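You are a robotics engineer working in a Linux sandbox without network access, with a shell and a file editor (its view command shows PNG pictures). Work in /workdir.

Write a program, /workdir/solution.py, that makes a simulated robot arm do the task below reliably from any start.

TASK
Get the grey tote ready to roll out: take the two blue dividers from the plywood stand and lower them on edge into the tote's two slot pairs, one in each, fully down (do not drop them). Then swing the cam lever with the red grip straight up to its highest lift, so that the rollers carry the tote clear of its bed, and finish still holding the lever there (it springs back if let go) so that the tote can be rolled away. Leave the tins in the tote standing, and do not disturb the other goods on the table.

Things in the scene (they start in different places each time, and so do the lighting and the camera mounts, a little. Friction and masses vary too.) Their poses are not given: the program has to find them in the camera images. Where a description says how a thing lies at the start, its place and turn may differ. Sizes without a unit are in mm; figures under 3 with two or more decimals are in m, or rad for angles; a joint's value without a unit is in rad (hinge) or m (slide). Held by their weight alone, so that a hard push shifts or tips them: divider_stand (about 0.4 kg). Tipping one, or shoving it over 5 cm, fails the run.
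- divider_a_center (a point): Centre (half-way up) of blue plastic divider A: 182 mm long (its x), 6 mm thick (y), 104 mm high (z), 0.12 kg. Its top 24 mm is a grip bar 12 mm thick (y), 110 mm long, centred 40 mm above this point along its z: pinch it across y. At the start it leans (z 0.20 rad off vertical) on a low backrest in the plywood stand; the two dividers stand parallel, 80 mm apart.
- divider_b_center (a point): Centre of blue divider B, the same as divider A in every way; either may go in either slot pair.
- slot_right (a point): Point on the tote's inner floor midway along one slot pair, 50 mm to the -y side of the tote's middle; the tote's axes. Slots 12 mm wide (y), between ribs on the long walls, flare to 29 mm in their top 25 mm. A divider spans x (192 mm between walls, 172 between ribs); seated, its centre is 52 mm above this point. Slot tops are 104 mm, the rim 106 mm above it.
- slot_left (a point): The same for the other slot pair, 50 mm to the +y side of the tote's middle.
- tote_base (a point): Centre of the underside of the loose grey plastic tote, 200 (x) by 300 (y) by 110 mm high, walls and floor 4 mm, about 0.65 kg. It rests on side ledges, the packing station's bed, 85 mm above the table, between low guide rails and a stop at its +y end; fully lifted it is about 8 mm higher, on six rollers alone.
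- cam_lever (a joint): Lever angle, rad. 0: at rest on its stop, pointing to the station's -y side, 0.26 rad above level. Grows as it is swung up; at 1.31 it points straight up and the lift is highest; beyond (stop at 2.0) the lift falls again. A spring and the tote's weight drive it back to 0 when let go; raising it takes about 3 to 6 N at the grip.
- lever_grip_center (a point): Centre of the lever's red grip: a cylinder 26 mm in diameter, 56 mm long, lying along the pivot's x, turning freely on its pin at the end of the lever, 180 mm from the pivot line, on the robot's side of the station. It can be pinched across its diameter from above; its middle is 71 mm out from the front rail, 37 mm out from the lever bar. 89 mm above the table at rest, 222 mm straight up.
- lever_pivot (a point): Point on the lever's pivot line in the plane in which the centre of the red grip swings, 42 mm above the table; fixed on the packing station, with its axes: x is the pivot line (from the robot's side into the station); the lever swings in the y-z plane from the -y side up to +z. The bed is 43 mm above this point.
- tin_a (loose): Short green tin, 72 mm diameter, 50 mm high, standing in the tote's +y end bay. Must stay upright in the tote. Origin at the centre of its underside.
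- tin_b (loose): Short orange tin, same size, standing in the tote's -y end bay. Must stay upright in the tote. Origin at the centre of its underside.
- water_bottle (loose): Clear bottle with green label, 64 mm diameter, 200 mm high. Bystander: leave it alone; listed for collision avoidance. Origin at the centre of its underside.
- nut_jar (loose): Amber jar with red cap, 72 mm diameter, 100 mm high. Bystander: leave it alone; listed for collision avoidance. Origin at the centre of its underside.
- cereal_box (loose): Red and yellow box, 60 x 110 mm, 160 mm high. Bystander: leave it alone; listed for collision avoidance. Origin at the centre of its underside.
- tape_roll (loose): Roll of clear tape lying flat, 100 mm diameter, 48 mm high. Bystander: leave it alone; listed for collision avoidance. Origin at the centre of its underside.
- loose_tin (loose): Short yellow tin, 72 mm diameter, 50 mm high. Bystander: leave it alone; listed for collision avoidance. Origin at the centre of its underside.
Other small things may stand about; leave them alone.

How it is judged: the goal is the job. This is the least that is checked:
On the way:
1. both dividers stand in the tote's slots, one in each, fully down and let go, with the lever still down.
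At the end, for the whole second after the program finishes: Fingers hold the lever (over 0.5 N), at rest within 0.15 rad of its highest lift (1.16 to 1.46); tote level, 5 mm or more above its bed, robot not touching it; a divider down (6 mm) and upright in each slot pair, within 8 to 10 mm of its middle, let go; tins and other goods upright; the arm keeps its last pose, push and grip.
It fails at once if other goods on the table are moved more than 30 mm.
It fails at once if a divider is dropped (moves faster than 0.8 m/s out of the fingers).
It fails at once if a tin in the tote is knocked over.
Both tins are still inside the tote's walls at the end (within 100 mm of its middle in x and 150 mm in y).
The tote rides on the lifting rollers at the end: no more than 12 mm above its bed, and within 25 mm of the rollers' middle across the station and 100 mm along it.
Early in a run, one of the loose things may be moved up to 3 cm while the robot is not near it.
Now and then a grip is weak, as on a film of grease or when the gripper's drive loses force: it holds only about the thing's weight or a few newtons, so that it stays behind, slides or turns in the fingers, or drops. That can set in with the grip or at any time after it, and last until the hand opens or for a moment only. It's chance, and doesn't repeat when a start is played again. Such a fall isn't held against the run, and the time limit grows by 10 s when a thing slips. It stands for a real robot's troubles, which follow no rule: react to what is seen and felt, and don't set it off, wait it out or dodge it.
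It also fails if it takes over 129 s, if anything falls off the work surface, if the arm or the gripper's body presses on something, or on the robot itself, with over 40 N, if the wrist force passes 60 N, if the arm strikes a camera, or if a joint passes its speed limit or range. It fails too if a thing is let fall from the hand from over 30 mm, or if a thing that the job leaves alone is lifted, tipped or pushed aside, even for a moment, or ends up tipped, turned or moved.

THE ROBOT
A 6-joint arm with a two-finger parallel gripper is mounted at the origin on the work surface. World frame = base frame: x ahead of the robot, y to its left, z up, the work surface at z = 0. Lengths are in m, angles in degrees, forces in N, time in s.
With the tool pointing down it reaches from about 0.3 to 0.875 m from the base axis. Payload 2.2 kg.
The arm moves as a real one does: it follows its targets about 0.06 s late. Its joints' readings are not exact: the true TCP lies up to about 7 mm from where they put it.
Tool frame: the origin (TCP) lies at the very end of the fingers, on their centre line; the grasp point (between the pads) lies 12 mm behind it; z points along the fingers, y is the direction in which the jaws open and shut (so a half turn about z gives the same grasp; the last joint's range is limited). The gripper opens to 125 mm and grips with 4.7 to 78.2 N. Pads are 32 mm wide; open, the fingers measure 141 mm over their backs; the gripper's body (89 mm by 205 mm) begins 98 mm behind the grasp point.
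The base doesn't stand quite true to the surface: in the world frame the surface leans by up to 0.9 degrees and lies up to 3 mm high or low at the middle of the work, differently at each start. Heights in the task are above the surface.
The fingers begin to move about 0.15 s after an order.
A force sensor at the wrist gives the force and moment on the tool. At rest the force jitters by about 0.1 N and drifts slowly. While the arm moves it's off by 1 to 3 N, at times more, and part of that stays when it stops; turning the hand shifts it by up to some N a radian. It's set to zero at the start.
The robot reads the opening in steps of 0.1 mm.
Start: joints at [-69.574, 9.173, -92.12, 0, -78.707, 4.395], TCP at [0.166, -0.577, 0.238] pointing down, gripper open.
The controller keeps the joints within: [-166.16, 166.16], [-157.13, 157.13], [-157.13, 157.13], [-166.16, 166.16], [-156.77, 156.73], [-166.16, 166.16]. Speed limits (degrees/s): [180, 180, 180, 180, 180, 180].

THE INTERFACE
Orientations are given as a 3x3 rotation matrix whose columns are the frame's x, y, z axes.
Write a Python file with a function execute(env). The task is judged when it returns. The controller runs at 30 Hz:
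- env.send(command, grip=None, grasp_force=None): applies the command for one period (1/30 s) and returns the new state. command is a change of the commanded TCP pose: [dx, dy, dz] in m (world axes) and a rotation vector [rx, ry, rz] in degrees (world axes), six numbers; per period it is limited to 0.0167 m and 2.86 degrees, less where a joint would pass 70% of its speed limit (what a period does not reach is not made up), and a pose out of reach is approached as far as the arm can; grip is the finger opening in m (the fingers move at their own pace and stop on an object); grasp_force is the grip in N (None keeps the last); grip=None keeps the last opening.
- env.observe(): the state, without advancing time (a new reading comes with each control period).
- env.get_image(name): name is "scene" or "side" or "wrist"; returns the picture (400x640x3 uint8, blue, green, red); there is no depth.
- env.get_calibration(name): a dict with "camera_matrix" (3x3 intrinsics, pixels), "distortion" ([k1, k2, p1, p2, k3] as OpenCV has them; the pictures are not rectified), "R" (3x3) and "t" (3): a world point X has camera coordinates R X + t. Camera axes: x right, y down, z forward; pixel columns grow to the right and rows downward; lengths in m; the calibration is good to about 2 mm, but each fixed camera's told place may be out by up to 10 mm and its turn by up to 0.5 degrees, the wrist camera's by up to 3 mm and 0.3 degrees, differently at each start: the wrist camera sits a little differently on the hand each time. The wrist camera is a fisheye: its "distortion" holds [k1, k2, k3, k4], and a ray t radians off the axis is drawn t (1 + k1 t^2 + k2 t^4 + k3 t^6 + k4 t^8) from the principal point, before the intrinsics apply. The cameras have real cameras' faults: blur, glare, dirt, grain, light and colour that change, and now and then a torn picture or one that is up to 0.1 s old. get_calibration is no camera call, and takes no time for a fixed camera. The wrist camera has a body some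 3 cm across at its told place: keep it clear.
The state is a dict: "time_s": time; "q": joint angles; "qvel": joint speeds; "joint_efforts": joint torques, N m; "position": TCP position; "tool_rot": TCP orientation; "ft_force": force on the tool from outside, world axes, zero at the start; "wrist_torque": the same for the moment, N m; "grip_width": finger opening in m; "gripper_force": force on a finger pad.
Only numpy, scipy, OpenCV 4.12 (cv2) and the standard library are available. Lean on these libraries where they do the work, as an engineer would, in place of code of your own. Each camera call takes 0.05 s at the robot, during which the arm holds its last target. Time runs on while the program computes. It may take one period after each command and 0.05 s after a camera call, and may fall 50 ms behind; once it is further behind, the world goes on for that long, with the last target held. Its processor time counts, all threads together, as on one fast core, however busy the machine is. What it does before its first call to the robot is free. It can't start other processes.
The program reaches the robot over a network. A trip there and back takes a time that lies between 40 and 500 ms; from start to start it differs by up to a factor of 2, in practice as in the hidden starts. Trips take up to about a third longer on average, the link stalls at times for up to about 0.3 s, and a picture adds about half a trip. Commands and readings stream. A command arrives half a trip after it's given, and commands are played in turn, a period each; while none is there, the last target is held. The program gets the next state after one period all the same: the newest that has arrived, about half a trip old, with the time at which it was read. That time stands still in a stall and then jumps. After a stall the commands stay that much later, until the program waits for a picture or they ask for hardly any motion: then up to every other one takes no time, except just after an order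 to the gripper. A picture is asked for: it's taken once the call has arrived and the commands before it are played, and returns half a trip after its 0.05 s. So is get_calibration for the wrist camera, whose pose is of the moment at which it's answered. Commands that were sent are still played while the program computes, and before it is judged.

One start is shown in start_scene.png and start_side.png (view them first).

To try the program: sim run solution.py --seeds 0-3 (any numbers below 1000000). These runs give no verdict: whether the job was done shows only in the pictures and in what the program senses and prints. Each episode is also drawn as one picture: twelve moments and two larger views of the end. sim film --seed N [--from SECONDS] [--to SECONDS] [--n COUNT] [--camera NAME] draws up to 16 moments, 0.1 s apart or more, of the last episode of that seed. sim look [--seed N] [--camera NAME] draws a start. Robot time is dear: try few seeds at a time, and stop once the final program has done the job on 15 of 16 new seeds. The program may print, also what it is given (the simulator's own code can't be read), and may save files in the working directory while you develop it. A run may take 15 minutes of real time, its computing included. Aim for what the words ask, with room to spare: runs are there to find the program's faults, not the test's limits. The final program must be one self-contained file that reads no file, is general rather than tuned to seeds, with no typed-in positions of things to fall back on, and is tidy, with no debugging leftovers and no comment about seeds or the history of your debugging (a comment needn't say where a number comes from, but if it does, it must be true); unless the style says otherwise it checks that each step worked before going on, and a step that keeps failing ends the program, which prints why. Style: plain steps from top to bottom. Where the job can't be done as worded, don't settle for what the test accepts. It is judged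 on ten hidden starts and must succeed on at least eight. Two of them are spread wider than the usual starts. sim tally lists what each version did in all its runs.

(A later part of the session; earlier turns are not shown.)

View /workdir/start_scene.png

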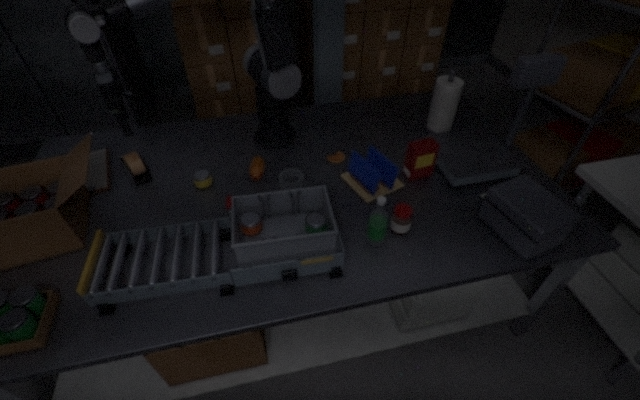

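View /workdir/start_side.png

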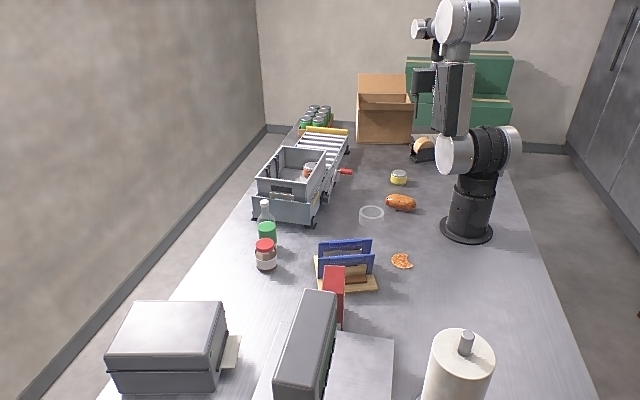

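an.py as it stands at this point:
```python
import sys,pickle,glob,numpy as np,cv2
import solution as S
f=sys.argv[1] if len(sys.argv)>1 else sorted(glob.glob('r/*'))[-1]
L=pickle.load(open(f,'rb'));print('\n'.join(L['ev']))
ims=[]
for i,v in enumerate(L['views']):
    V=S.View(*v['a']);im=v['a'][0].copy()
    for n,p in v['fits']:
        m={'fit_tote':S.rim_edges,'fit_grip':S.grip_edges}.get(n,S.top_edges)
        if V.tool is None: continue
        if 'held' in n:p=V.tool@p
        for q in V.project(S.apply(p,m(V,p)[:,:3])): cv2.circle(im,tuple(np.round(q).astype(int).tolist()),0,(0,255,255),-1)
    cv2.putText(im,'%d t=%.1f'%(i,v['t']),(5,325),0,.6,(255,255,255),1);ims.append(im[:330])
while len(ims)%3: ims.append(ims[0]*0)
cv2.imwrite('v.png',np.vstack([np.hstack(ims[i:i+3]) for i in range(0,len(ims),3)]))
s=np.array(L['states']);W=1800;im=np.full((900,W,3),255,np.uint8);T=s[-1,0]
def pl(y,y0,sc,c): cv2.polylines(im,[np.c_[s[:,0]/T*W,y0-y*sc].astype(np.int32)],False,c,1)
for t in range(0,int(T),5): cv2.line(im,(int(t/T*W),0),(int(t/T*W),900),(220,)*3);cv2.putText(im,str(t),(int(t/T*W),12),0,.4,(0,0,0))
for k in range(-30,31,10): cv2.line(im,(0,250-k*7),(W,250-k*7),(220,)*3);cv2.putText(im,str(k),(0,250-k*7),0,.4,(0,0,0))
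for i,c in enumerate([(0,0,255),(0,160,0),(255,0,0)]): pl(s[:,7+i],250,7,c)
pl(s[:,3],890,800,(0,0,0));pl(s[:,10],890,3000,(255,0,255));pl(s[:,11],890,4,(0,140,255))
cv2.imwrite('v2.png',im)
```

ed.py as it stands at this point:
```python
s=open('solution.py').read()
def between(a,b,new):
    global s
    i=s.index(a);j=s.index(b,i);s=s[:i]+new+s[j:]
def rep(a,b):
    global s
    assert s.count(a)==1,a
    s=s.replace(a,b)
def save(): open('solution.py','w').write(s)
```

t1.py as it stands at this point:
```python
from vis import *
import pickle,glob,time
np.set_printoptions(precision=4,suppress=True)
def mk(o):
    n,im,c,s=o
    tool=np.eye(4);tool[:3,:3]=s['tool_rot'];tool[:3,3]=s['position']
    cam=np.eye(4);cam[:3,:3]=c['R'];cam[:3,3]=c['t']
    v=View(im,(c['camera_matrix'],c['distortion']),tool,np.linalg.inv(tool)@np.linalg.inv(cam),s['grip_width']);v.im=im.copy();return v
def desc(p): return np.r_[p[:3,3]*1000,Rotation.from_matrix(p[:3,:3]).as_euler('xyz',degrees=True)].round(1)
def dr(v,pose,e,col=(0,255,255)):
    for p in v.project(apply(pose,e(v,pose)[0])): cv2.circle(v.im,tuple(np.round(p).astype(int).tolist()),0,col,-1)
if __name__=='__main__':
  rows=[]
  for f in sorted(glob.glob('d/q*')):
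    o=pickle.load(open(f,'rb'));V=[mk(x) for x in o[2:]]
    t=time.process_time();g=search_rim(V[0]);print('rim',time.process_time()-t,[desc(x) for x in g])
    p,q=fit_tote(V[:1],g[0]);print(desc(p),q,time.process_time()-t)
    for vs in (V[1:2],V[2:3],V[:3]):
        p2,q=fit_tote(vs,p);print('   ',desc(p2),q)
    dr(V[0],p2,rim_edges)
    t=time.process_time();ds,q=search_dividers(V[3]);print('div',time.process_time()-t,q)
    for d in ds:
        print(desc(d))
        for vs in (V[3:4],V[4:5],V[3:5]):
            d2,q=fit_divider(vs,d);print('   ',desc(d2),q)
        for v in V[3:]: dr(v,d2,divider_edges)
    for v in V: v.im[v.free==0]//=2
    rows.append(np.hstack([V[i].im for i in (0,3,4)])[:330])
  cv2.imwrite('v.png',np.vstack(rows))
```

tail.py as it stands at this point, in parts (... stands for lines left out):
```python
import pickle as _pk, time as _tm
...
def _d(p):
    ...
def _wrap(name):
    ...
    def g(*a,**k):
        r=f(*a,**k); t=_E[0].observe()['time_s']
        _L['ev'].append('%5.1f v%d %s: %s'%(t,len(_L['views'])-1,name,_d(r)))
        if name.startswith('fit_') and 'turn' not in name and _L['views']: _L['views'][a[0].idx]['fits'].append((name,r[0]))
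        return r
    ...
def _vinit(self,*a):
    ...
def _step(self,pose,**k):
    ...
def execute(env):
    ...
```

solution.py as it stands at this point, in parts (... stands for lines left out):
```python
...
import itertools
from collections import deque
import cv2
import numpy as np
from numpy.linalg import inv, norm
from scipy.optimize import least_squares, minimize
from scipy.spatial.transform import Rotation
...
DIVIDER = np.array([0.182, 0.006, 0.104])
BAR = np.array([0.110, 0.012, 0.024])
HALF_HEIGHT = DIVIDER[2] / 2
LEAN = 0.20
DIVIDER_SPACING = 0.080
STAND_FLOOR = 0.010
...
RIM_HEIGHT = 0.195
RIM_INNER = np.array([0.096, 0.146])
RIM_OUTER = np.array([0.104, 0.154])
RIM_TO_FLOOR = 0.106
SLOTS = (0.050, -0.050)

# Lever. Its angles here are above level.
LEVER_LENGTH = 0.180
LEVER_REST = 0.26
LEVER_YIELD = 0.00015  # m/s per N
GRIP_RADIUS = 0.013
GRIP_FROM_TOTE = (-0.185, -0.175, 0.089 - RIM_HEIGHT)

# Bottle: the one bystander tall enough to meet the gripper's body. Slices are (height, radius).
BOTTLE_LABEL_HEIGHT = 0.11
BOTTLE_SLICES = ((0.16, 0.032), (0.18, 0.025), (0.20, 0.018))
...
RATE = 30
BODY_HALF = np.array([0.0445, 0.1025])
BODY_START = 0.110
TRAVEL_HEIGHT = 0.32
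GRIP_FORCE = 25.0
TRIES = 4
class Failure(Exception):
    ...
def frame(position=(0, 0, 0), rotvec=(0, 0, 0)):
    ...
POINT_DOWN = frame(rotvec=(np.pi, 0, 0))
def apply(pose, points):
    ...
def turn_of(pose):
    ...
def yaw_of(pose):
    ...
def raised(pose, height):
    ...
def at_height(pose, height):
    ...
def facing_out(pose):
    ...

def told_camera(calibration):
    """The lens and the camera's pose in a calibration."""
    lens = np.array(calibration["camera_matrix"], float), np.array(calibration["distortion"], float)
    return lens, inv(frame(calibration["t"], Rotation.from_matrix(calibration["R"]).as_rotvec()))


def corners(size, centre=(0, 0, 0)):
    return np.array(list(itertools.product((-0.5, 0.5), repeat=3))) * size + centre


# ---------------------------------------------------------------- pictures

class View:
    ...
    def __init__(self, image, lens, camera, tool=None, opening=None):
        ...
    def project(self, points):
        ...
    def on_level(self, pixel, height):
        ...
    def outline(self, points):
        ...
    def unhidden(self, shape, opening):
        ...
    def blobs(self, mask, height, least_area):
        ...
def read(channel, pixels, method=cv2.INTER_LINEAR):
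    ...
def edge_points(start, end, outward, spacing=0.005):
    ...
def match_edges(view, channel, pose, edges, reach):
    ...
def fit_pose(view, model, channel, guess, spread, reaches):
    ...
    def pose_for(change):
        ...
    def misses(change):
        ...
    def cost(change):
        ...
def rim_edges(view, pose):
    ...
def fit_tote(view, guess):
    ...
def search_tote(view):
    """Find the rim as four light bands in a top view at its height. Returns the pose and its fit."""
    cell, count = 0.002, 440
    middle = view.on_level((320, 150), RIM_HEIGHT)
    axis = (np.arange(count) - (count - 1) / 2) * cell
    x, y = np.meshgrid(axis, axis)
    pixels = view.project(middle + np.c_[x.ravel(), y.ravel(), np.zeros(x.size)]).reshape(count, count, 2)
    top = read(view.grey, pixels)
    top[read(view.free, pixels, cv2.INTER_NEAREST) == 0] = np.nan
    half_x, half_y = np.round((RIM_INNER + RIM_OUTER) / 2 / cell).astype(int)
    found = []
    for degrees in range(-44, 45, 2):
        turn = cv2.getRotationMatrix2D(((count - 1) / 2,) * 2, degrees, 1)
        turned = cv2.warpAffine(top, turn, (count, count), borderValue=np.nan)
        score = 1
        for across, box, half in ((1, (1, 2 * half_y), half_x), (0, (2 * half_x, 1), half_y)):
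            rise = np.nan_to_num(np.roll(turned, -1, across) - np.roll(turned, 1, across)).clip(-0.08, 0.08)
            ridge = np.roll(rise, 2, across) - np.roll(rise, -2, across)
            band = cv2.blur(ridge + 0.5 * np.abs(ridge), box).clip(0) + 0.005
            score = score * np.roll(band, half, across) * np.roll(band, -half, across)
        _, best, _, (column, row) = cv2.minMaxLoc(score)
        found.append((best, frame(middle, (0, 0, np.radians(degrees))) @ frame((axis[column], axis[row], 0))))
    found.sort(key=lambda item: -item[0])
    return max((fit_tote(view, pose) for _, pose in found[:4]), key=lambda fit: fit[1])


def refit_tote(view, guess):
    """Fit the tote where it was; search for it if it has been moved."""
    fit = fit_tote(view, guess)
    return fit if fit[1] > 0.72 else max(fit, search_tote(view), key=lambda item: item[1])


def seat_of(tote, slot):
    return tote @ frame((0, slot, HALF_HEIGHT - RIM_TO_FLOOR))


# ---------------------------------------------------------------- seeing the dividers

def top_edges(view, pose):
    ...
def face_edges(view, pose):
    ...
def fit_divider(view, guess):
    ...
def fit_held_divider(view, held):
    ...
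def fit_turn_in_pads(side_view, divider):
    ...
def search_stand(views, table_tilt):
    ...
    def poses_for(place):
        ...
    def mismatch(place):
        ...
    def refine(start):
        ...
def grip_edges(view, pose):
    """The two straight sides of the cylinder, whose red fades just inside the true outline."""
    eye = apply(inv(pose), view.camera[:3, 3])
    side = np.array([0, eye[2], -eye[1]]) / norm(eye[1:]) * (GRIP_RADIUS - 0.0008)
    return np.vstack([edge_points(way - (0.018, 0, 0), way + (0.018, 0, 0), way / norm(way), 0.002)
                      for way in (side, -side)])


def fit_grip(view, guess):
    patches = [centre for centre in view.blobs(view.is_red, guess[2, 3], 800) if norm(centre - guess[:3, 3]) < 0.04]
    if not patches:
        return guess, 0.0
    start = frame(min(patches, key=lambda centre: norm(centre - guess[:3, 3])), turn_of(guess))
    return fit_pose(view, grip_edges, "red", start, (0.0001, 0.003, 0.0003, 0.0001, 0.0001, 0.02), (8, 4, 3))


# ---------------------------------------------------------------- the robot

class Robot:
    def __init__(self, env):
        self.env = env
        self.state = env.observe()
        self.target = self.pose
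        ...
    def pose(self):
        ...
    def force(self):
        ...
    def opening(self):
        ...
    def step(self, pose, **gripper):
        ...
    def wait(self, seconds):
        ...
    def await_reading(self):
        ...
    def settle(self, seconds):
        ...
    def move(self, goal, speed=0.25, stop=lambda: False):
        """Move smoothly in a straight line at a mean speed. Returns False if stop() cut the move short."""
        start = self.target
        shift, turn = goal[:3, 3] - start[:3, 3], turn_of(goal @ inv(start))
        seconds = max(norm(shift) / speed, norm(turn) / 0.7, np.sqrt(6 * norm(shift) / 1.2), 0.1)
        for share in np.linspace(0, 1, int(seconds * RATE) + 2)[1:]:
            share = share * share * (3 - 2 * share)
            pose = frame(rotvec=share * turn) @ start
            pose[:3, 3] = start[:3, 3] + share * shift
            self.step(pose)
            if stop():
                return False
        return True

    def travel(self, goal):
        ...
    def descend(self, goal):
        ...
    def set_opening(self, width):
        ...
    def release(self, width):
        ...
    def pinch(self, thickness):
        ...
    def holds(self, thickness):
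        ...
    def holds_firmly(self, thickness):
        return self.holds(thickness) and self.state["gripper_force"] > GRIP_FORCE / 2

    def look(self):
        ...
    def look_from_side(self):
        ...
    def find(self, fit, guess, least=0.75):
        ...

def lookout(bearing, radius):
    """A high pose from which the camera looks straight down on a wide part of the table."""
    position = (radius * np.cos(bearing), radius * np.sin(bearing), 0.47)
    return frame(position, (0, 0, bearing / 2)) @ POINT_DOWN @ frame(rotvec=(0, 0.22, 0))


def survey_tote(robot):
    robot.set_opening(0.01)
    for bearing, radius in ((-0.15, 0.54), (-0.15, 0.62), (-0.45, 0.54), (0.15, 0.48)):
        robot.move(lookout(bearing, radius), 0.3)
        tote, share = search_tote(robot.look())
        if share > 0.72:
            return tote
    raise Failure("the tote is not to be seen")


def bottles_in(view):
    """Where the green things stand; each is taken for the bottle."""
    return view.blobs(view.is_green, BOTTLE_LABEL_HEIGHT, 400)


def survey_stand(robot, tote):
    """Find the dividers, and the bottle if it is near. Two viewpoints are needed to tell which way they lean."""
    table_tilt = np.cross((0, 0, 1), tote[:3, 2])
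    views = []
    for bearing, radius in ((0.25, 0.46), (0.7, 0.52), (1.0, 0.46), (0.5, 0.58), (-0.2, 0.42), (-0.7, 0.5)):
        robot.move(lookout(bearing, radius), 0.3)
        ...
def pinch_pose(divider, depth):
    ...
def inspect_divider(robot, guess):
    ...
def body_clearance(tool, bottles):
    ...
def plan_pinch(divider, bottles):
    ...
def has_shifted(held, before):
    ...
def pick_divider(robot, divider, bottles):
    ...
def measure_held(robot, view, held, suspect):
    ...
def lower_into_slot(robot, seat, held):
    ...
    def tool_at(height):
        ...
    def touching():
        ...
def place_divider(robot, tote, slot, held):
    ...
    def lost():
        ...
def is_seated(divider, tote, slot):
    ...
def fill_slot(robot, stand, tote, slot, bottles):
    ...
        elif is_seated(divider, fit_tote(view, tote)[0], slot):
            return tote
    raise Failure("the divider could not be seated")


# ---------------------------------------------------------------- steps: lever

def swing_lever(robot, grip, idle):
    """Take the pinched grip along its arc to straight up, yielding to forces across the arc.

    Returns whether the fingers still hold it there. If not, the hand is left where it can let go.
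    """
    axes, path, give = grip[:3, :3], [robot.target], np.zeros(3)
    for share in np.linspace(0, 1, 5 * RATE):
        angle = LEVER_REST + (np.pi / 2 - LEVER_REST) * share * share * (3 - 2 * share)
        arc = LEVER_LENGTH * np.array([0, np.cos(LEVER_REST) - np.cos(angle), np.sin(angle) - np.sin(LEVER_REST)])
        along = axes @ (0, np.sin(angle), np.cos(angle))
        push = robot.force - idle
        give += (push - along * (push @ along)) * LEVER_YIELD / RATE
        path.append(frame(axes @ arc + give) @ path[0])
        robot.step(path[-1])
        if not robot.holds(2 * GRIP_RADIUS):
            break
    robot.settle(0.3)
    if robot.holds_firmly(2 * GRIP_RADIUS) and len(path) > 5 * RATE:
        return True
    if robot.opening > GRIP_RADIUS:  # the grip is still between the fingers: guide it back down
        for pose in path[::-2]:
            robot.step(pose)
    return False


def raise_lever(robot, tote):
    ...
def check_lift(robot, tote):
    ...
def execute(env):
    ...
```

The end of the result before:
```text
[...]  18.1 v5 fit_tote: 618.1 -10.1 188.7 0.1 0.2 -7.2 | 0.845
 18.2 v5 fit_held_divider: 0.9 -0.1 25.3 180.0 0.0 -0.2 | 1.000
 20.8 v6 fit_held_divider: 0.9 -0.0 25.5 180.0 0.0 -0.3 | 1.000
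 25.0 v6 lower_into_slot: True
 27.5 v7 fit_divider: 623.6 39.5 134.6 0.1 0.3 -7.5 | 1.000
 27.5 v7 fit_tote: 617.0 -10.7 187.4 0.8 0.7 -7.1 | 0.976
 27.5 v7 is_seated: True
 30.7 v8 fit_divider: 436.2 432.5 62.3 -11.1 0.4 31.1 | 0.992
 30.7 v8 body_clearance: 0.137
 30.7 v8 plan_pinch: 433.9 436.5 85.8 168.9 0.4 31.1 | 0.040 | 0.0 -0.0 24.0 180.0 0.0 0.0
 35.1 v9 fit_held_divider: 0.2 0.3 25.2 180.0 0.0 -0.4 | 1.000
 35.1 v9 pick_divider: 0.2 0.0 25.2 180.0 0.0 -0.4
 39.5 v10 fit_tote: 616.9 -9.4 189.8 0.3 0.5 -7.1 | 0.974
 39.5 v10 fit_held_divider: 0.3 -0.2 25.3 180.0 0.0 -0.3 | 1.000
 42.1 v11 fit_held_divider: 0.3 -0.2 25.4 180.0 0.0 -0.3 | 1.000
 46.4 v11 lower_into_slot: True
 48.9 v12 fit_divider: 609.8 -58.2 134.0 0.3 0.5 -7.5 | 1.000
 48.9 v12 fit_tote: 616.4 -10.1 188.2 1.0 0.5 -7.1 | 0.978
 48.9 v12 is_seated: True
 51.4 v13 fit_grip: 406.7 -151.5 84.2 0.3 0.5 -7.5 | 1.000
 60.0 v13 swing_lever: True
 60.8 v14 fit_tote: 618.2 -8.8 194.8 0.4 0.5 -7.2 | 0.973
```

```bash
cd /workdir; python3 an.py r/21965485.pkl | head -8
```

View /workdir/v.png

View /workdir/v2.png

```text
  3.9 v0 fit_tote: 548.0 -359.0 186.9 -1.2 0.0 -7.5 | 0.682
  3.9 v0 fit_tote: 554.6 -313.8 191.4 -1.6 0.1 -7.7 | 0.619
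  4.0 v0 fit_tote: 553.0 -359.8 187.0 -0.9 0.7 -8.8 | 0.598
  4.0 v0 fit_tote: 554.5 -361.6 183.9 -1.9 -0.3 -6.2 | 0.680
  4.0 v0 search_tote: 548.0 -359.0 186.9 -1.2 0.0 -7.5 | 0.682
  5.8 v1 fit_tote: 617.5 -366.2 189.5 -0.3 0.1 -7.8 | 0.499
  5.8 v1 fit_tote: 615.3 -364.9 193.6 0.2 0.2 -8.5 | 0.495
  5.8 v1 fit_tote: 560.1 -357.1 194.6 0.0 0.1 -7.2 | 0.725
```

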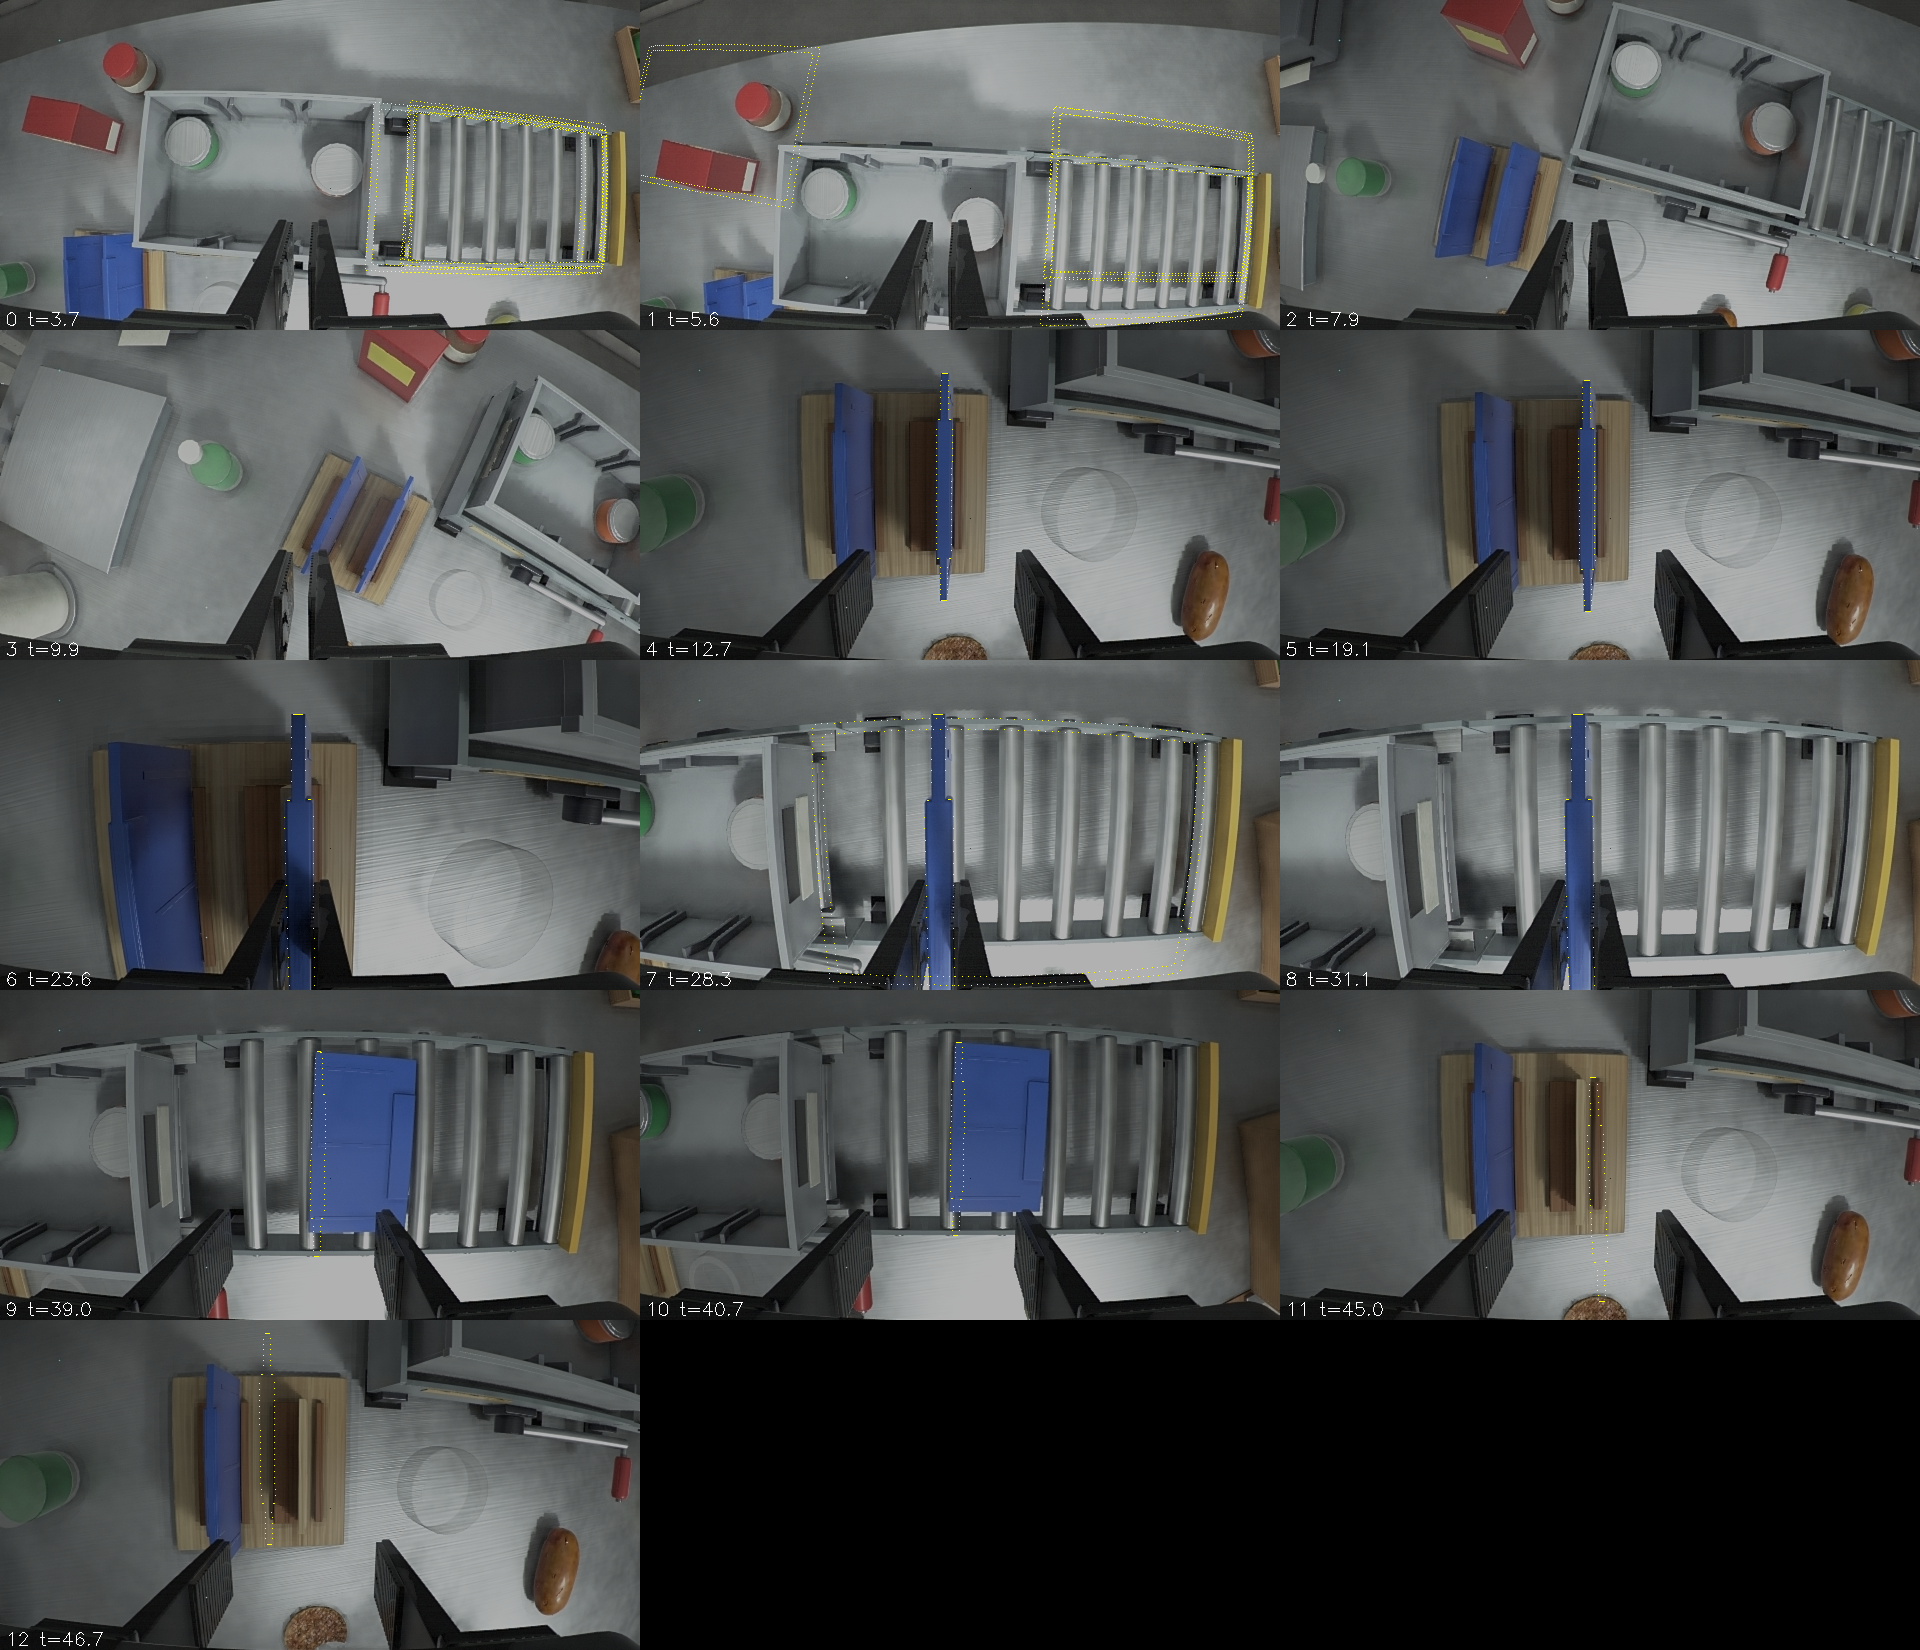

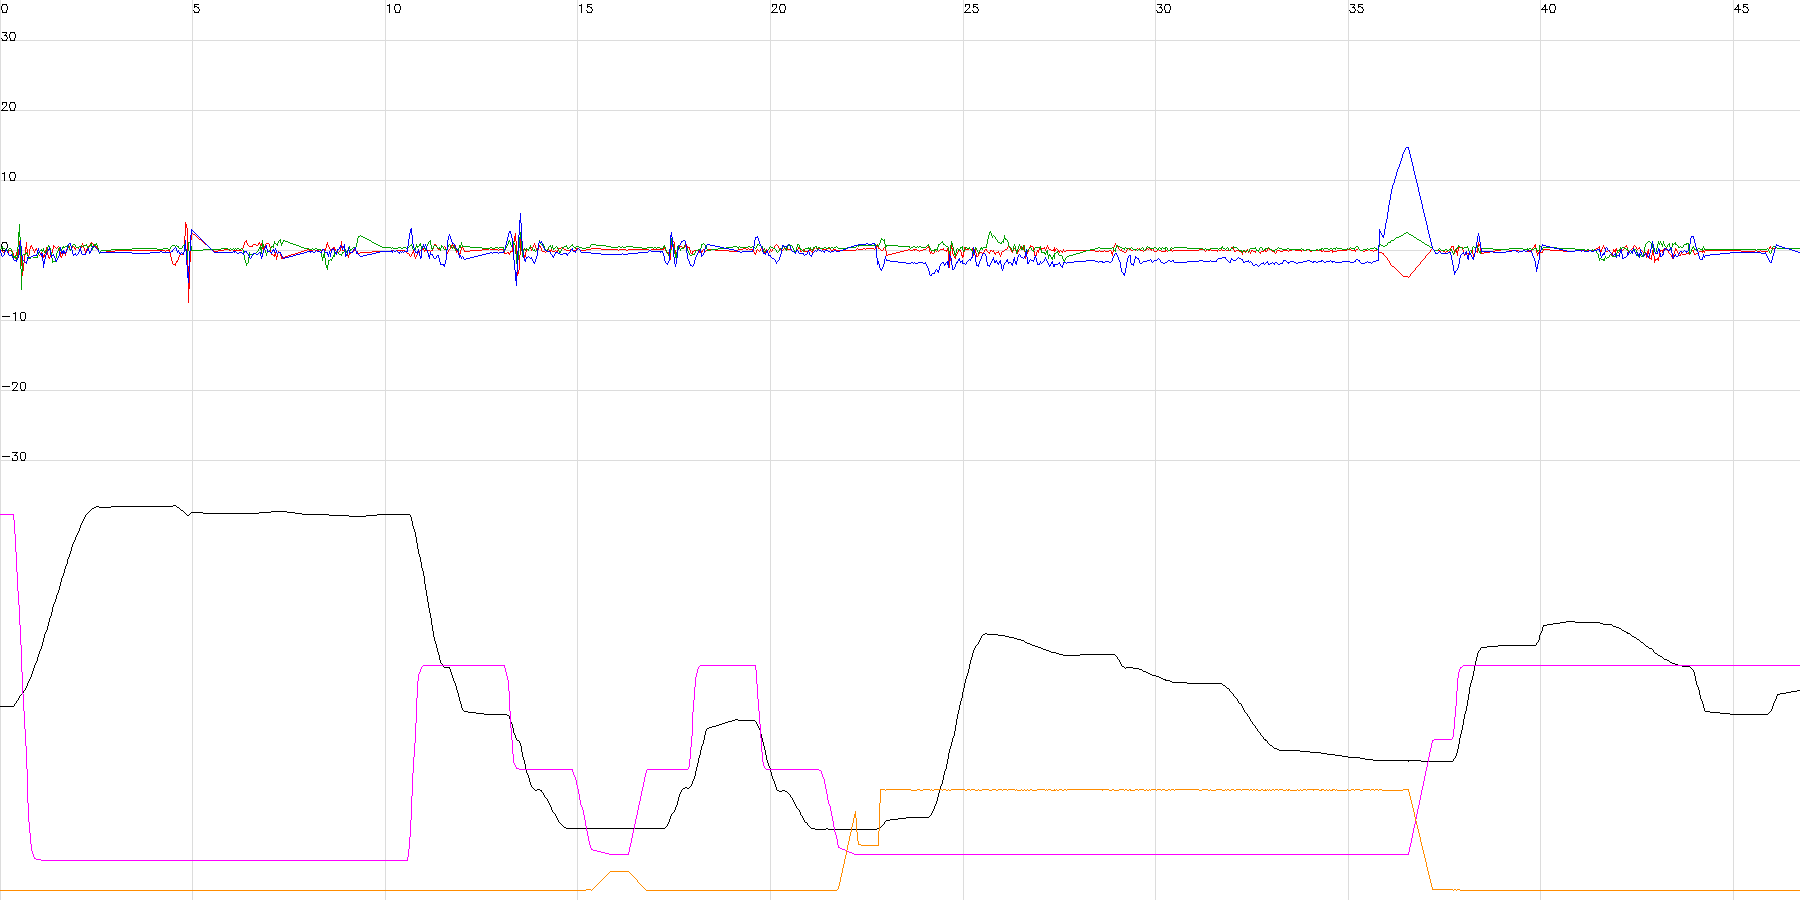

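```bash
cd /workdir; python3 -c "
import pickle,numpy as np,glob
np.set_printoptions(precision=4,suppress=True,linewidth=150)
S=np.array(pickle.load(open('r/21965485.pkl','rb'))['states'])
for a,b in ((15.2,16.9),(21.7,23)): print(S[(S[:,0]>a)&(S[:,0]<b)][::2][:,[0,3,7,8,9,10,11]])
for f in sorted(glob.glob('r/*'))[2:]:
  S=np.array(pickle.load(open(f,'rb'))['states']);k=(S[:,11]>0.5)&(abs(S[:,11]-25)>2);print(f,S[k][:,[0,10,11]][:8].tolist() if k.sum()<9 else k.sum(), S[-1,7:12])
"
```

```text
[[15.3083  0.0767  0.0293  0.2958 -0.3442  0.0154  0.0333]
 [15.85    0.077   0.0201  0.4353 -0.6372  0.012   4.5554]
 [15.9583  0.077   0.0276  0.3758 -0.5879  0.012   4.5554]
 [16.0167  0.077   0.0873  0.4113 -0.6138  0.012   4.5557]
 [16.0833  0.077   0.0097  0.4491 -0.5739  0.012   4.5557]
 [16.15    0.077   0.0124  0.4417 -0.5091  0.012   4.5556]
 [16.2083  0.077   0.0872  0.4182 -0.579   0.012   4.5557]
 [16.2083  0.077   0.0872  0.4182 -0.579   0.012   4.5557]
 [16.275   0.077  -0.0006  0.4359 -0.5993  0.012   4.5559]
 [16.7833  0.077   0.0433  0.2371 -0.32    0.0399  0.    ]
 [16.8667  0.0771 -0.0226  0.3621 -0.081   0.04    0.    ]]
[[21.7083  0.0762 -0.0296  0.4736 -0.2045  0.018   0.    ]
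 [21.775   0.0762 -0.1114  0.1964 -0.184   0.014   0.3048]
 [22.25    0.0762  0.1449  0.586   0.7072  0.012  12.7899]
 [22.2917  0.0762  0.1014  0.6773  0.7254  0.012  11.4259]
 [22.3833  0.0762  0.1213  0.6746  0.7831  0.012  11.1741]
 [22.4333  0.0762  0.1801  0.6571  0.8478  0.012  11.1703]
 [22.5     0.0762  0.1655  0.5888  0.866   0.012  11.1688]
 [22.5917  0.0762  0.2068  0.6655  0.7942  0.012  11.1689]
 [22.6583  0.0762  0.1617  0.6116  0.8773  0.012  11.1693]
 [22.7167  0.0762  0.1894  0.7198  0.6706  0.012  11.1688]
 [22.775   0.0763  0.7934  0.7059 -2.0155  0.012  11.1689]
 [22.8583  0.0782  0.0597  1.01   -2.783   0.0119 25.0085]
 [22.925   0.0814  0.1391  1.3616 -2.427   0.0119 25.0081]
 [22.9917  0.0853  0.4658  0.1528 -0.8709  0.0119 24.9993]]
r/21943422.pkl [[53.8333, 0.026, 2.2800449654459953]] [-3.7122 -2.2357 -3.343   0.0257 24.9906]
r/21943510.pkl [] [  8.5396  -4.2947 -12.4712   0.0257  24.9947]
r/21943547.pkl [[32.0083, 0.014039999999999999, 0.652471985667944], [32.0417, 0.012168, 17.483147084712982], [51.8083, 0.026312, 2.662620395421982]] [-0.3447 -2.5703  4.4147  0.0257 24.9789]
r/21943935.pkl [] [-5.0698 -2.6071  2.6209  0.0257 24.9677]
r/21965485.pkl 35 [ 0.1461  0.1795 -0.3061  0.075   0.    ]
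r/21966889.pkl [[12.65, 0.012064, 7.741724252700806]] [ 1.2113 -2.7098  3.702   0.0257 24.9805]
r/21967259.pkl [[12.8083, 0.017367999999999998, 1.0747603699564934], [12.8417, 0.015392, 1.061139553785324], [12.8583, 0.014455999999999998, 1.4508483186364174], [12.875, 0.013415999999999999, 1.5761158615350723]] [-2.6372 -3.2428  1.4552  0.0257 25.0029]
r/21967856.pkl [] [-4.9566 -2.6684 -7.0404  0.0257 24.9695]
r/21974224.pkl [[12.9667, 0.012064, 6.638191044330597], [33.7583, 0.012168, 20.660682320594788], [54.75, 0.026312, 2.700851708650589]] [-0.696  -3.4151  0.2346  0.0257 24.9593]
r/21975442.pkl [[12.6667, 0.015392, 1.6464560106396675], [12.7, 0.013415999999999999, 1.6106797009706497], [33.275, 0.014039999999999999, 0.5326302722096443], [33.3083, 0.012168, 21.011503636837006], [54.0583, 0.026312, 3.4819652885198593]] [-4.9085 -2.1047 -6.0387  0.0257 24.985 ]
```

```bash
cd /workdir; python3 - <<'E'
from ed import *
import ed
rep('''    """Find the rim as four light bands in a top view at its height. Returns the pose and its fit."""''','''    """Find the rim as four light bands in a top view at its height. Returns poses with their fits, the best first."""''')
between('''    found = []
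    for degrees''','def seat_of','''    scores, yaws = [], np.arange(-44, 45, 2)
    for degrees in yaws:
        turn = cv2.getRotationMatrix2D(((count - 1) / 2,) * 2, float(degrees), 1)
        turned = cv2.warpAffine(top, turn, (count, count), borderValue=np.nan)
        score = 1
        for across, box, half in ((1, (1, 2 * half_y), half_x), (0, (2 * half_x, 1), half_y)):
            rise = np.nan_to_num(np.roll(turned, -1, across) - np.roll(turned, 1, across)).clip(-0.08, 0.08)
            ridge = np.roll(rise, 2, across) - np.roll(rise, -2, across)
            band = cv2.blur(ridge + 0.5 * np.abs(ridge), box).clip(0) + 0.005
            score = score * np.roll(band, half, across) * np.roll(band, -half, across)
        scores.append(cv2.warpAffine(score, turn, (count, count), flags=cv2.INTER_LINEAR | cv2.WARP_INVERSE_MAP))
    best, best_yaw = np.max(scores, axis=0), yaws[np.argmax(scores, axis=0)]
    fits = []
    for _ in range(16):  # the conveyor's rollers and rails make light bands too, so try many places
        column, row = cv2.minMaxLoc(best)[3]
        guess = frame(middle + (axis[column], axis[row], 0), (0, 0, np.radians(best_yaw[row, column])))
        fits.append(fit_tote(view, guess))
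        cv2.circle(best, (column, row), 15, 0, cv2.FILLED)
    return sorted(fits, key=lambda fit: -fit[1])


def refit_tote(view, guess):
    """Fit the tote where it was; search near there if it has been moved."""
    fits = [fit_tote(view, guess)]
    if fits[0][1] < 0.72:
        fits += [fit for fit in search_tote(view) if norm(fit[0][:3, 3] - guess[:3, 3]) < 0.04]
    return max(fits, key=lambda fit: fit[1])


''')
between('def fit_grip','# ---------------------------------------------------------------- the robot','''def red_patch_at(view, guess):
    """The centre of the red patch where the grip is expected, or None."""
    patches = [centre for centre in view.blobs(view.is_red, guess[2, 3], 250) if norm(centre - guess[:3, 3]) < 0.04]
    return min(patches, key=lambda centre: norm(centre - guess[:3, 3]), default=None)


def fit_grip(view, guess):
    centre = red_patch_at(view, guess)
    if centre is None:
        return guess, 0.0
    return fit_pose(view, grip_edges, "red", frame(centre, turn_of(guess)),
                    (0.0001, 0.003, 0.0003, 0.0001, 0.0001, 0.02), (8, 4, 3))


''')
between('def survey_tote','def bottles_in','''def survey_tote(robot):
    """Find the tote, and confirm it from straight above by its rim and by the red grip beside it."""
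    robot.set_opening(0.01)
    for bearing, radius in ((-0.1, 0.55), (0.15, 0.5), (-0.1, 0.63), (-0.4, 0.54)):
        robot.move(lookout(bearing, radius), 0.3)
        for guess, share in search_tote(robot.look())[:2]:
            if share < 0.6:
                break
            robot.move(guess @ frame((-0.07, -0.02, 0.26)) @ POINT_DOWN @ frame(rotvec=(0, 0.1, 0)))
            tote, view = robot.find(fit_tote, guess, 0.62)
            if tote is not None and red_patch_at(view, tote @ frame(GRIP_FROM_TOTE)) is not None:
                return tote
    raise Failure("the tote is not to be seen")


''')
rep('self.state["gripper_force"] > GRIP_FORCE / 2','self.state["gripper_force"] > GRIP_FORCE / 3')
j=ed.s.index('def swing_lever')
ed.s=ed.s[:j]+'''def arc_to(grip, angle):
    """How far the grip moves from its rest when the lever swings to this angle."""
    local = (0, np.cos(LEVER_REST) - np.cos(angle), np.sin(angle) - np.sin(LEVER_REST))
    return grip[:3, :3] @ local * LEVER_LENGTH


def swing_lever(robot, grip):
    """Take the pinched grip along its arc to straight up, yielding to forces across the arc.

    Stops early if the grip leaves the fingers. Returns the poses passed, and whether the swing was completed.
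    """
    path, idle, give = [robot.target], grip_free_force, np.zeros(3)
    for share in np.linspace(0, 1, 5 * RATE):
        angle = LEVER_REST + (np.pi / 2 - LEVER_REST) * ease(share)
        along = grip[:3, :3] @ (0, np.sin(angle), np.cos(angle))
        push = robot.force - idle
        give += (push - along * (push @ along)) * LEVER_YIELD / RATE
        path.append(frame(arc_to(grip, angle) + give) @ path[0])
        robot.step(path[-1])
        if not robot.holds(2 * GRIP_RADIUS):
            return path, False
    return path, True


def raise_lever(robot, tote):
    """Swing the lever straight up and keep holding it. Returns how far the tote rose, or None if that did not show."""
    guess = tote @ frame(GRIP_FROM_TOTE)
    around = frame((0, 0, -0.018)) @ POINT_DOWN
    robot.set_opening(0.07)
    robot.travel(frame(arc_to(guess, np.pi / 2)) @ guess @ around)  # see the resting tote from where the hand will end
    resting, _ = robot.find(fit_tote, tote, 0.6)
    for _ in range(TRIES):
        robot.travel(guess @ frame((0, 0, 0.10)) @ POINT_DOWN)
        grip, _ = robot.find(fit_grip, guess, 0.5)
        if grip is None:
            continue
        idle = robot.force
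        if robot.descend(grip @ around) and robot.pinch(2 * GRIP_RADIUS):
            path, completed = swing_lever(robot, grip, idle)
            lifted, _ = robot.find(fit_tote, raised(tote, LIFT), 0.6)
            if completed and robot.holds_firmly(2 * GRIP_RADIUS):
                return None if resting is None or lifted is None else lifted[2, 3] - resting[2, 3]
            if robot.opening > GRIP_RADIUS:  # the grip is still between the fingers: guide it back down
                for pose in path[::-2]:
                    robot.step(pose)
        print("The hold on the lever failed; gripping it anew.")
        robot.release(0.07)
    raise Failure("the lever could not be raised and held")


def execute(env):
    robot = Robot(env)
    try:
        tote = survey_tote(robot)
        dividers, bottles = survey_stand(robot, tote)
        for divider, slot in zip(dividers, SLOTS):
            tote = fill_slot(robot, divider, tote, slot, bottles)
        rise = raise_lever(robot, tote)
        if rise is None:
            raise Failure("the lever is held up, but the tote's rise could not be seen")
        if rise < 0.005:
            raise Failure(f"the lever is held up, but the tote rose only {rise * 1000:.1f} mm")
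        print(f"Done: both dividers are seated, the lever is held up and the tote rose {rise * 1000:.1f} mm.")
    except Failure as reason:
        print(f"Stopped: {reason}.")
'''
rep("def swing_lever(robot, grip):","def swing_lever(robot, grip, idle):")
rep("path, idle, give = [robot.target], grip_free_force, np.zeros(3)","path, give = [robot.target], np.zeros(3)")
rep("LEVER_YIELD =","LIFT = 0.008\nLEVER_YIELD =")
rep('''        for share in np.linspace(0, 1, int(seconds * RATE) + 2)[1:]:
            share = share * share * (3 - 2 * share)
''','''        for share in ease(np.linspace(0, 1, int(seconds * RATE) + 2)[1:]):
''')
rep('''def corners(''','''def ease(share):
    """Progress from 0 to 1 that starts and ends at rest."""
    return share * share * (3 - 2 * share)


def corners(''')
save()
E
sed -i "s/_L\['ev'\].append('%5.1f v%d %s: %s'%(t,len(_L\['views'\])-1,name,_d(r)))/_L['ev'].append('%5.1f v%d %s: %s'%(t,len(_L['views'])-1,name,_d(r[:2] if name=='search_tote' else r[1] if name=='swing_lever' else r)))/" tail.py
cat > t7.py <<'E'
from solution import *
from t1 import desc
import pickle,glob,time
for f in sorted(glob.glob('r/*')):
    L=pickle.load(open(f,'rb'))
    for i,v in enumerate(L['views'][:2]):
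        a=v['a']
        if '21905211' in f: a=(a[0],a[1],a[2]@a[3],a[2],a[4])
        t=time.time();r=search_tote(View(*a));print(f,i,[(desc(p)[[0,1,5]].tolist(),round(float(q),2)) for p,q in r[:3]],round(time.time()-t,2))
L=pickle.load(open('r/21967259.pkl','rb'));V=View(*L['views'][8]['a']);d=L['views'][3]['fits'][0][1];im=cv2.resize(L['views'][8]['a'][0],None,fx=3,fy=3,interpolation=2)
for h in range(0,90,10):
    for q in V.project(apply(d,[(x,.003,h/1000-.052) for x in (-.07,-.065,.065,.07)])): cv2.circle(im,tuple(np.round((q+.5)*3-.5).astype(int).tolist()),1,(0,255,0) if h!=50 else (0,0,255),-1)
cv2.imwrite('v3.png',cv2.resize(im[150:850,1000:1500],None,fx=2,fy=2))
E
python3 t7.py
```

View /workdir/v3.png

```text
r/21905211.pkl 0 [([603.2, -72.7, -7.0], 0.8), ([597.4, -119.1, -7.1], 0.73), ([539.8, -458.9, -7.2], 0.7)] 0.81
r/21905211.pkl 1 [([602.4, -73.4, -7.0], 0.77), ([562.1, -351.8, -7.2], 0.64), ([621.2, -105.6, -6.9], 0.54)] 0.81
r/21931436.pkl 0 [([603.1, -72.8, -7.0], 0.82), ([593.0, -113.8, -7.1], 0.69), ([546.9, -418.6, -8.3], 0.67)] 0.89
r/21931436.pkl 1 [([605.1, -73.8, -7.0], 0.95), ([545.4, -66.1, -7.0], 0.75), ([597.4, -132.8, -7.3], 0.74)] 0.84
r/21943422.pkl 0 [([670.3, -64.6, 3.4], 0.99), ([672.0, -94.4, 3.4], 0.87), ([675.2, -148.7, 3.4], 0.8)] 0.9
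r/21943422.pkl 1 [([671.8, -65.4, 3.5], 0.87), ([673.9, -109.6, 3.3], 0.85), ([676.1, -155.5, 3.1], 0.81)] 0.88
r/21943510.pkl 0 [([624.2, -19.8, -6.4], 0.98), ([595.1, -16.4, -6.4], 0.76), ([602.7, -157.4, -6.2], 0.73)] 0.79
r/21943510.pkl 1 [([620.9, -20.8, -5.6], 0.84), ([619.4, -86.5, -6.5], 0.75), ([619.3, -49.3, -5.4], 0.7)] 0.85
r/21943547.pkl 0 [([701.1, -16.6, -2.8], 0.96), ([699.2, -56.4, -2.8], 0.82), ([702.9, 13.4, -2.9], 0.79)] 0.85
r/21943547.pkl 1 [([647.7, -317.2, -2.3], 0.89), ([699.1, -17.9, -2.9], 0.87), ([693.7, -70.2, -3.0], 0.78)] 0.86
r/21943935.pkl 0 [([657.1, -20.8, -0.3], 0.99), ([656.6, -71.5, -0.4], 0.85), ([621.9, -20.6, -0.6], 0.76)] 0.74
r/21943935.pkl 1 [([659.2, -22.2, -0.4], 0.94), ([626.6, -21.9, -0.3], 0.78), ([659.1, -86.9, -0.4], 0.77)] 0.81
r/21965485.pkl 0 [([601.2, -17.6, -7.7], 0.95), ([592.4, -58.6, -7.8], 0.79), ([586.0, -124.2, -7.6], 0.78)] 0.84
r/21965485.pkl 1 [([601.0, -18.2, -7.7], 0.88), ([560.1, -357.3, -7.2], 0.71), ([565.5, -315.3, -7.3], 0.68)] 0.81
r/21966889.pkl 0 [([654.9, -91.2, -3.3], 0.97), ([652.0, -132.2, -3.4], 0.83), ([656.9, -58.9, -3.2], 0.78)] 0.85
r/21966889.pkl 1 [([656.6, -92.4, -3.3], 0.87), ([654.0, -149.2, -3.3], 0.79), ([650.6, -183.8, -3.5], 0.79)] 0.86
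r/21967259.pkl 0 [([651.0, -53.0, -4.1], 0.98), ([648.0, -91.1, -4.2], 0.84), ([602.7, -391.4, -4.8], 0.78)] 0.92
r/21967259.pkl 1 [([649.0, -105.0, -4.3], 0.82), ([644.7, -51.8, -3.1], 0.79), ([645.0, -150.3, -4.4], 0.78)] 0.83
r/21967856.pkl 0 [([624.0, -46.0, -4.6], 0.98), ([581.8, -542.3, -4.5], 0.83), ([592.2, -403.2, -4.3], 0.8)] 0.89
r/21967856.pkl 1 [([624.9, -47.1, -4.6], 0.89), ([620.2, -107.4, -4.6], 0.86), ([634.2, 70.7, -4.6], 0.75)] 0.87
r/21974224.pkl 0 [([618.1, -115.8, 9.8], 0.91), ([667.7, -447.9, 9.4], 0.84), ([590.9, -120.5, 9.8], 0.83)] 0.94
r/21974224.pkl 1 [([619.5, -116.9, 9.8], 0.99), ([613.4, -81.1, 9.9], 0.86), ([626.4, -156.6, 9.8], 0.83)] 0.9
r/21975442.pkl 0 [([615.1, -6.7, -7.2], 0.99), ([570.2, -337.3, -7.1], 0.8), ([544.6, -300.1, -7.0], 0.78)] 0.89
r/21975442.pkl 1 [([613.9, -16.8, -7.3], 0.91), ([619.6, 16.0, -7.1], 0.83), ([608.5, -70.2, -7.3], 0.82)] 0.9
```

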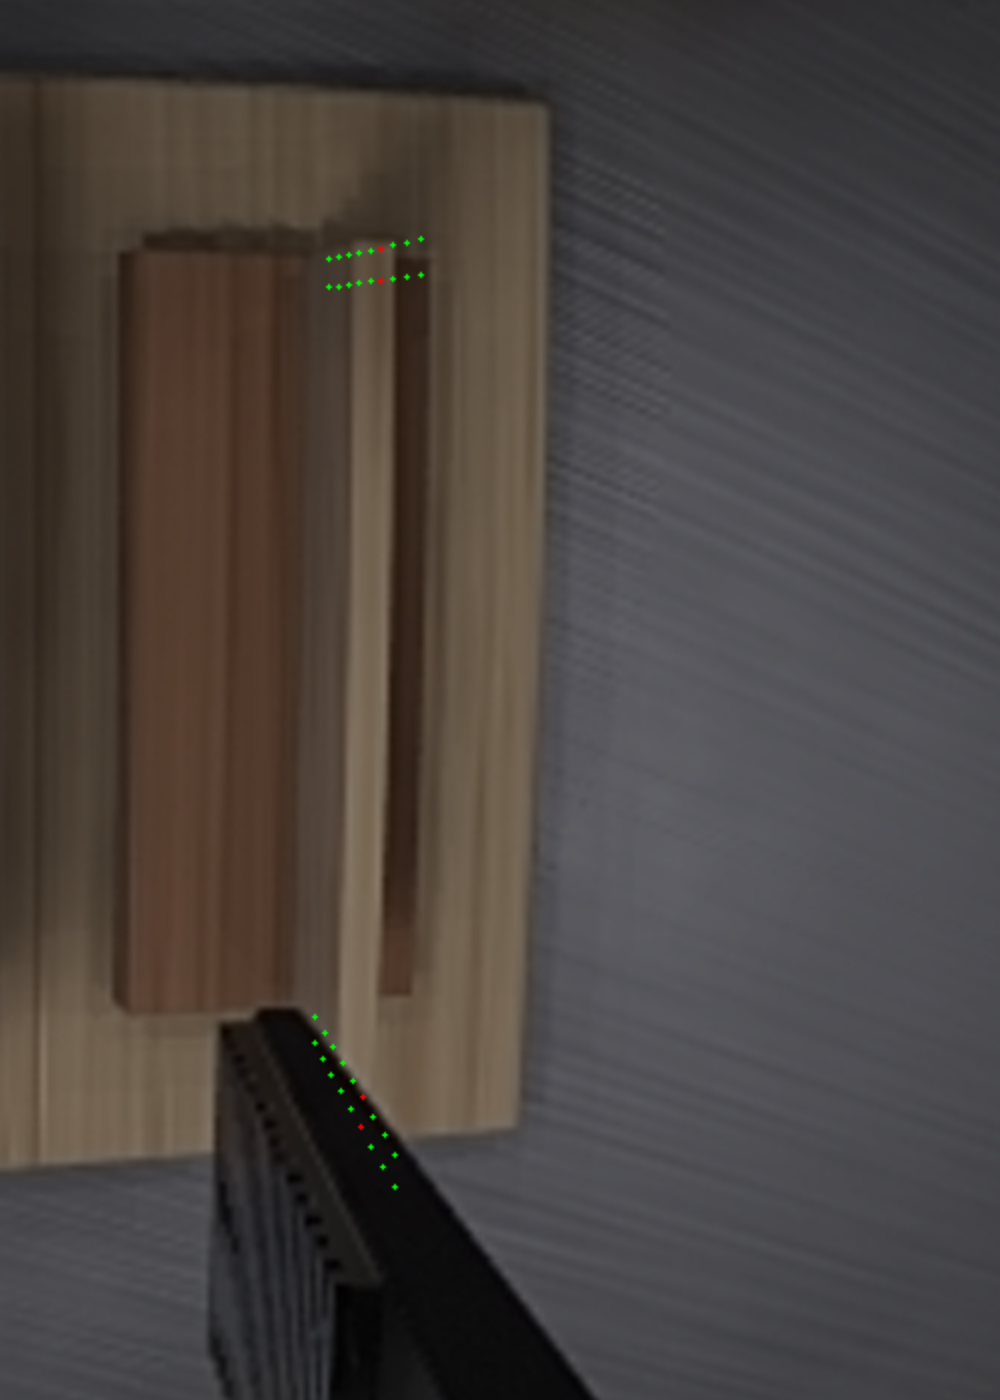

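```bash
cd /workdir; cat > t8.py <<'E'
import solution as S
from solution import *
from t1 import desc
import pickle,glob,time
def sides(V,p):
    E=rim_edges(V,p);out=[]
    for ax,sg in ((0,1),(0,-1),(1,1),(1,-1)):
        e=E[E[:,6+ax]*sg>.5];pts,px,n,k=match_edges(V,'grey',p,e,3)
        m=np.sum((V.project(apply(p,pts))-px)*n,axis=1) if len(pts) else np.array([])
        out.append(np.sum(abs(m)<.8)/max(k,1))
    return np.array(out)
for f in sorted(glob.glob('r/*')):
    L=pickle.load(open(f,'rb'))
    for i,v in enumerate(L['views'][:1]):
        a=v['a']
        if '21905211' in f: a=(a[0],a[1],a[2]@a[3],a[2],a[4])
        V=View(*a);r=search_tote(V);sc=[sides(V,p) for p,q in r];g=[np.prod(s+.05)**.25 for s in sc];o=np.argsort(g)[::-1][:3]
        print(f,[(desc(r[k][0])[[0,1]].tolist(),round(float(g[k]),2)) for k in o],sc[o[0]].round(2))
    T=[p for v in L['views'] for n,p in v['fits'] if n=='fit_tote'];G=[p for v in L['views'] for n,p in v['fits'] if n=='fit_grip']
    if G: print('     grip',desc(inv(T[-2])@G[0]))
E
python3 t8.py
```

```text
r/21905211.pkl [([603.2, -72.7], 0.62), ([597.4, -119.1], 0.47), ([575.4, -97.8], 0.42)] [0.69 0.6  0.48 0.55]
r/21931436.pkl [([603.1, -72.8], 0.66), ([593.0, -113.8], 0.45), ([592.0, -158.8], 0.43)] [0.78 0.66 0.49 0.54]
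     grip [-194.7 -180.3 -106.3   -0.     0.     0. ]
r/21943422.pkl [([670.3, -64.6], 1.02), ([672.0, -94.4], 0.71), ([634.4, -66.6], 0.57)] [0.97 0.99 0.97 0.94]
     grip [-187.8 -173.9 -106.    -0.     0.    -0.1]
r/21943510.pkl [([624.2, -19.8], 0.98), ([595.1, -16.4], 0.53), ([609.2, -111.7], 0.43)] [0.98 0.89 0.96 0.9 ]
     grip [-190.7 -172.6 -106.2   -0.     0.     0. ]
r/21943547.pkl [([701.1, -16.6], 0.95), ([699.2, -56.4], 0.63), ([661.7, -14.6], 0.49)] [1.   0.9  0.95 0.78]
     grip [-187.4 -173.2 -106.1   -0.    -0.     0.2]
r/21943935.pkl [([657.1, -20.8], 1.02), ([656.6, -71.5], 0.69), ([621.9, -20.6], 0.5)] [0.98 1.   0.97 0.91]
     grip [-194.9 -176.7 -106.2   -0.     0.    -0.6]
r/21965485.pkl [([601.2, -17.6], 0.93), ([554.6, -313.8], 0.53), ([548.1, -359.1], 0.51)] [0.99 0.87 0.97 0.71]
r/21966889.pkl [([654.9, -91.2], 0.99), ([652.0, -132.2], 0.6), ([622.7, -89.7], 0.56)] [0.94 0.92 0.96 0.92]
     grip [-185.9 -184.8 -102.9   -0.4    0.1    0.3]
r/21967259.pkl [([651.0, -53.0], 1.02), ([648.0, -91.1], 0.59), ([602.7, -391.4], 0.53)] [0.97 1.   0.97 0.95]
     grip [-194.1 -164.5 -104.6   -0.4    0.    -0.9]
r/21967856.pkl [([624.0, -46.0], 0.97), ([592.2, -403.2], 0.61), ([617.7, -100.8], 0.44)] [0.96 0.81 0.97 0.94]
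     grip [-188.1 -171.2 -105.1   -0.1   -0.    -0.1]
r/21974224.pkl [([618.1, -115.8], 0.86), ([622.1, -145.4], 0.68), ([590.9, -120.5], 0.68)] [0.94 0.48 1.   0.92]
     grip [-192.3 -174.9 -103.2   -0.5    0.    -0.9]
r/21975442.pkl [([615.1, -6.7], 1.01), ([574.1, -305.6], 0.64), ([544.6, -300.1], 0.59)] [0.95 0.94 0.99 0.97]
     grip [-189.8 -168.  -102.7   -0.7   -0.    -0.5]
```

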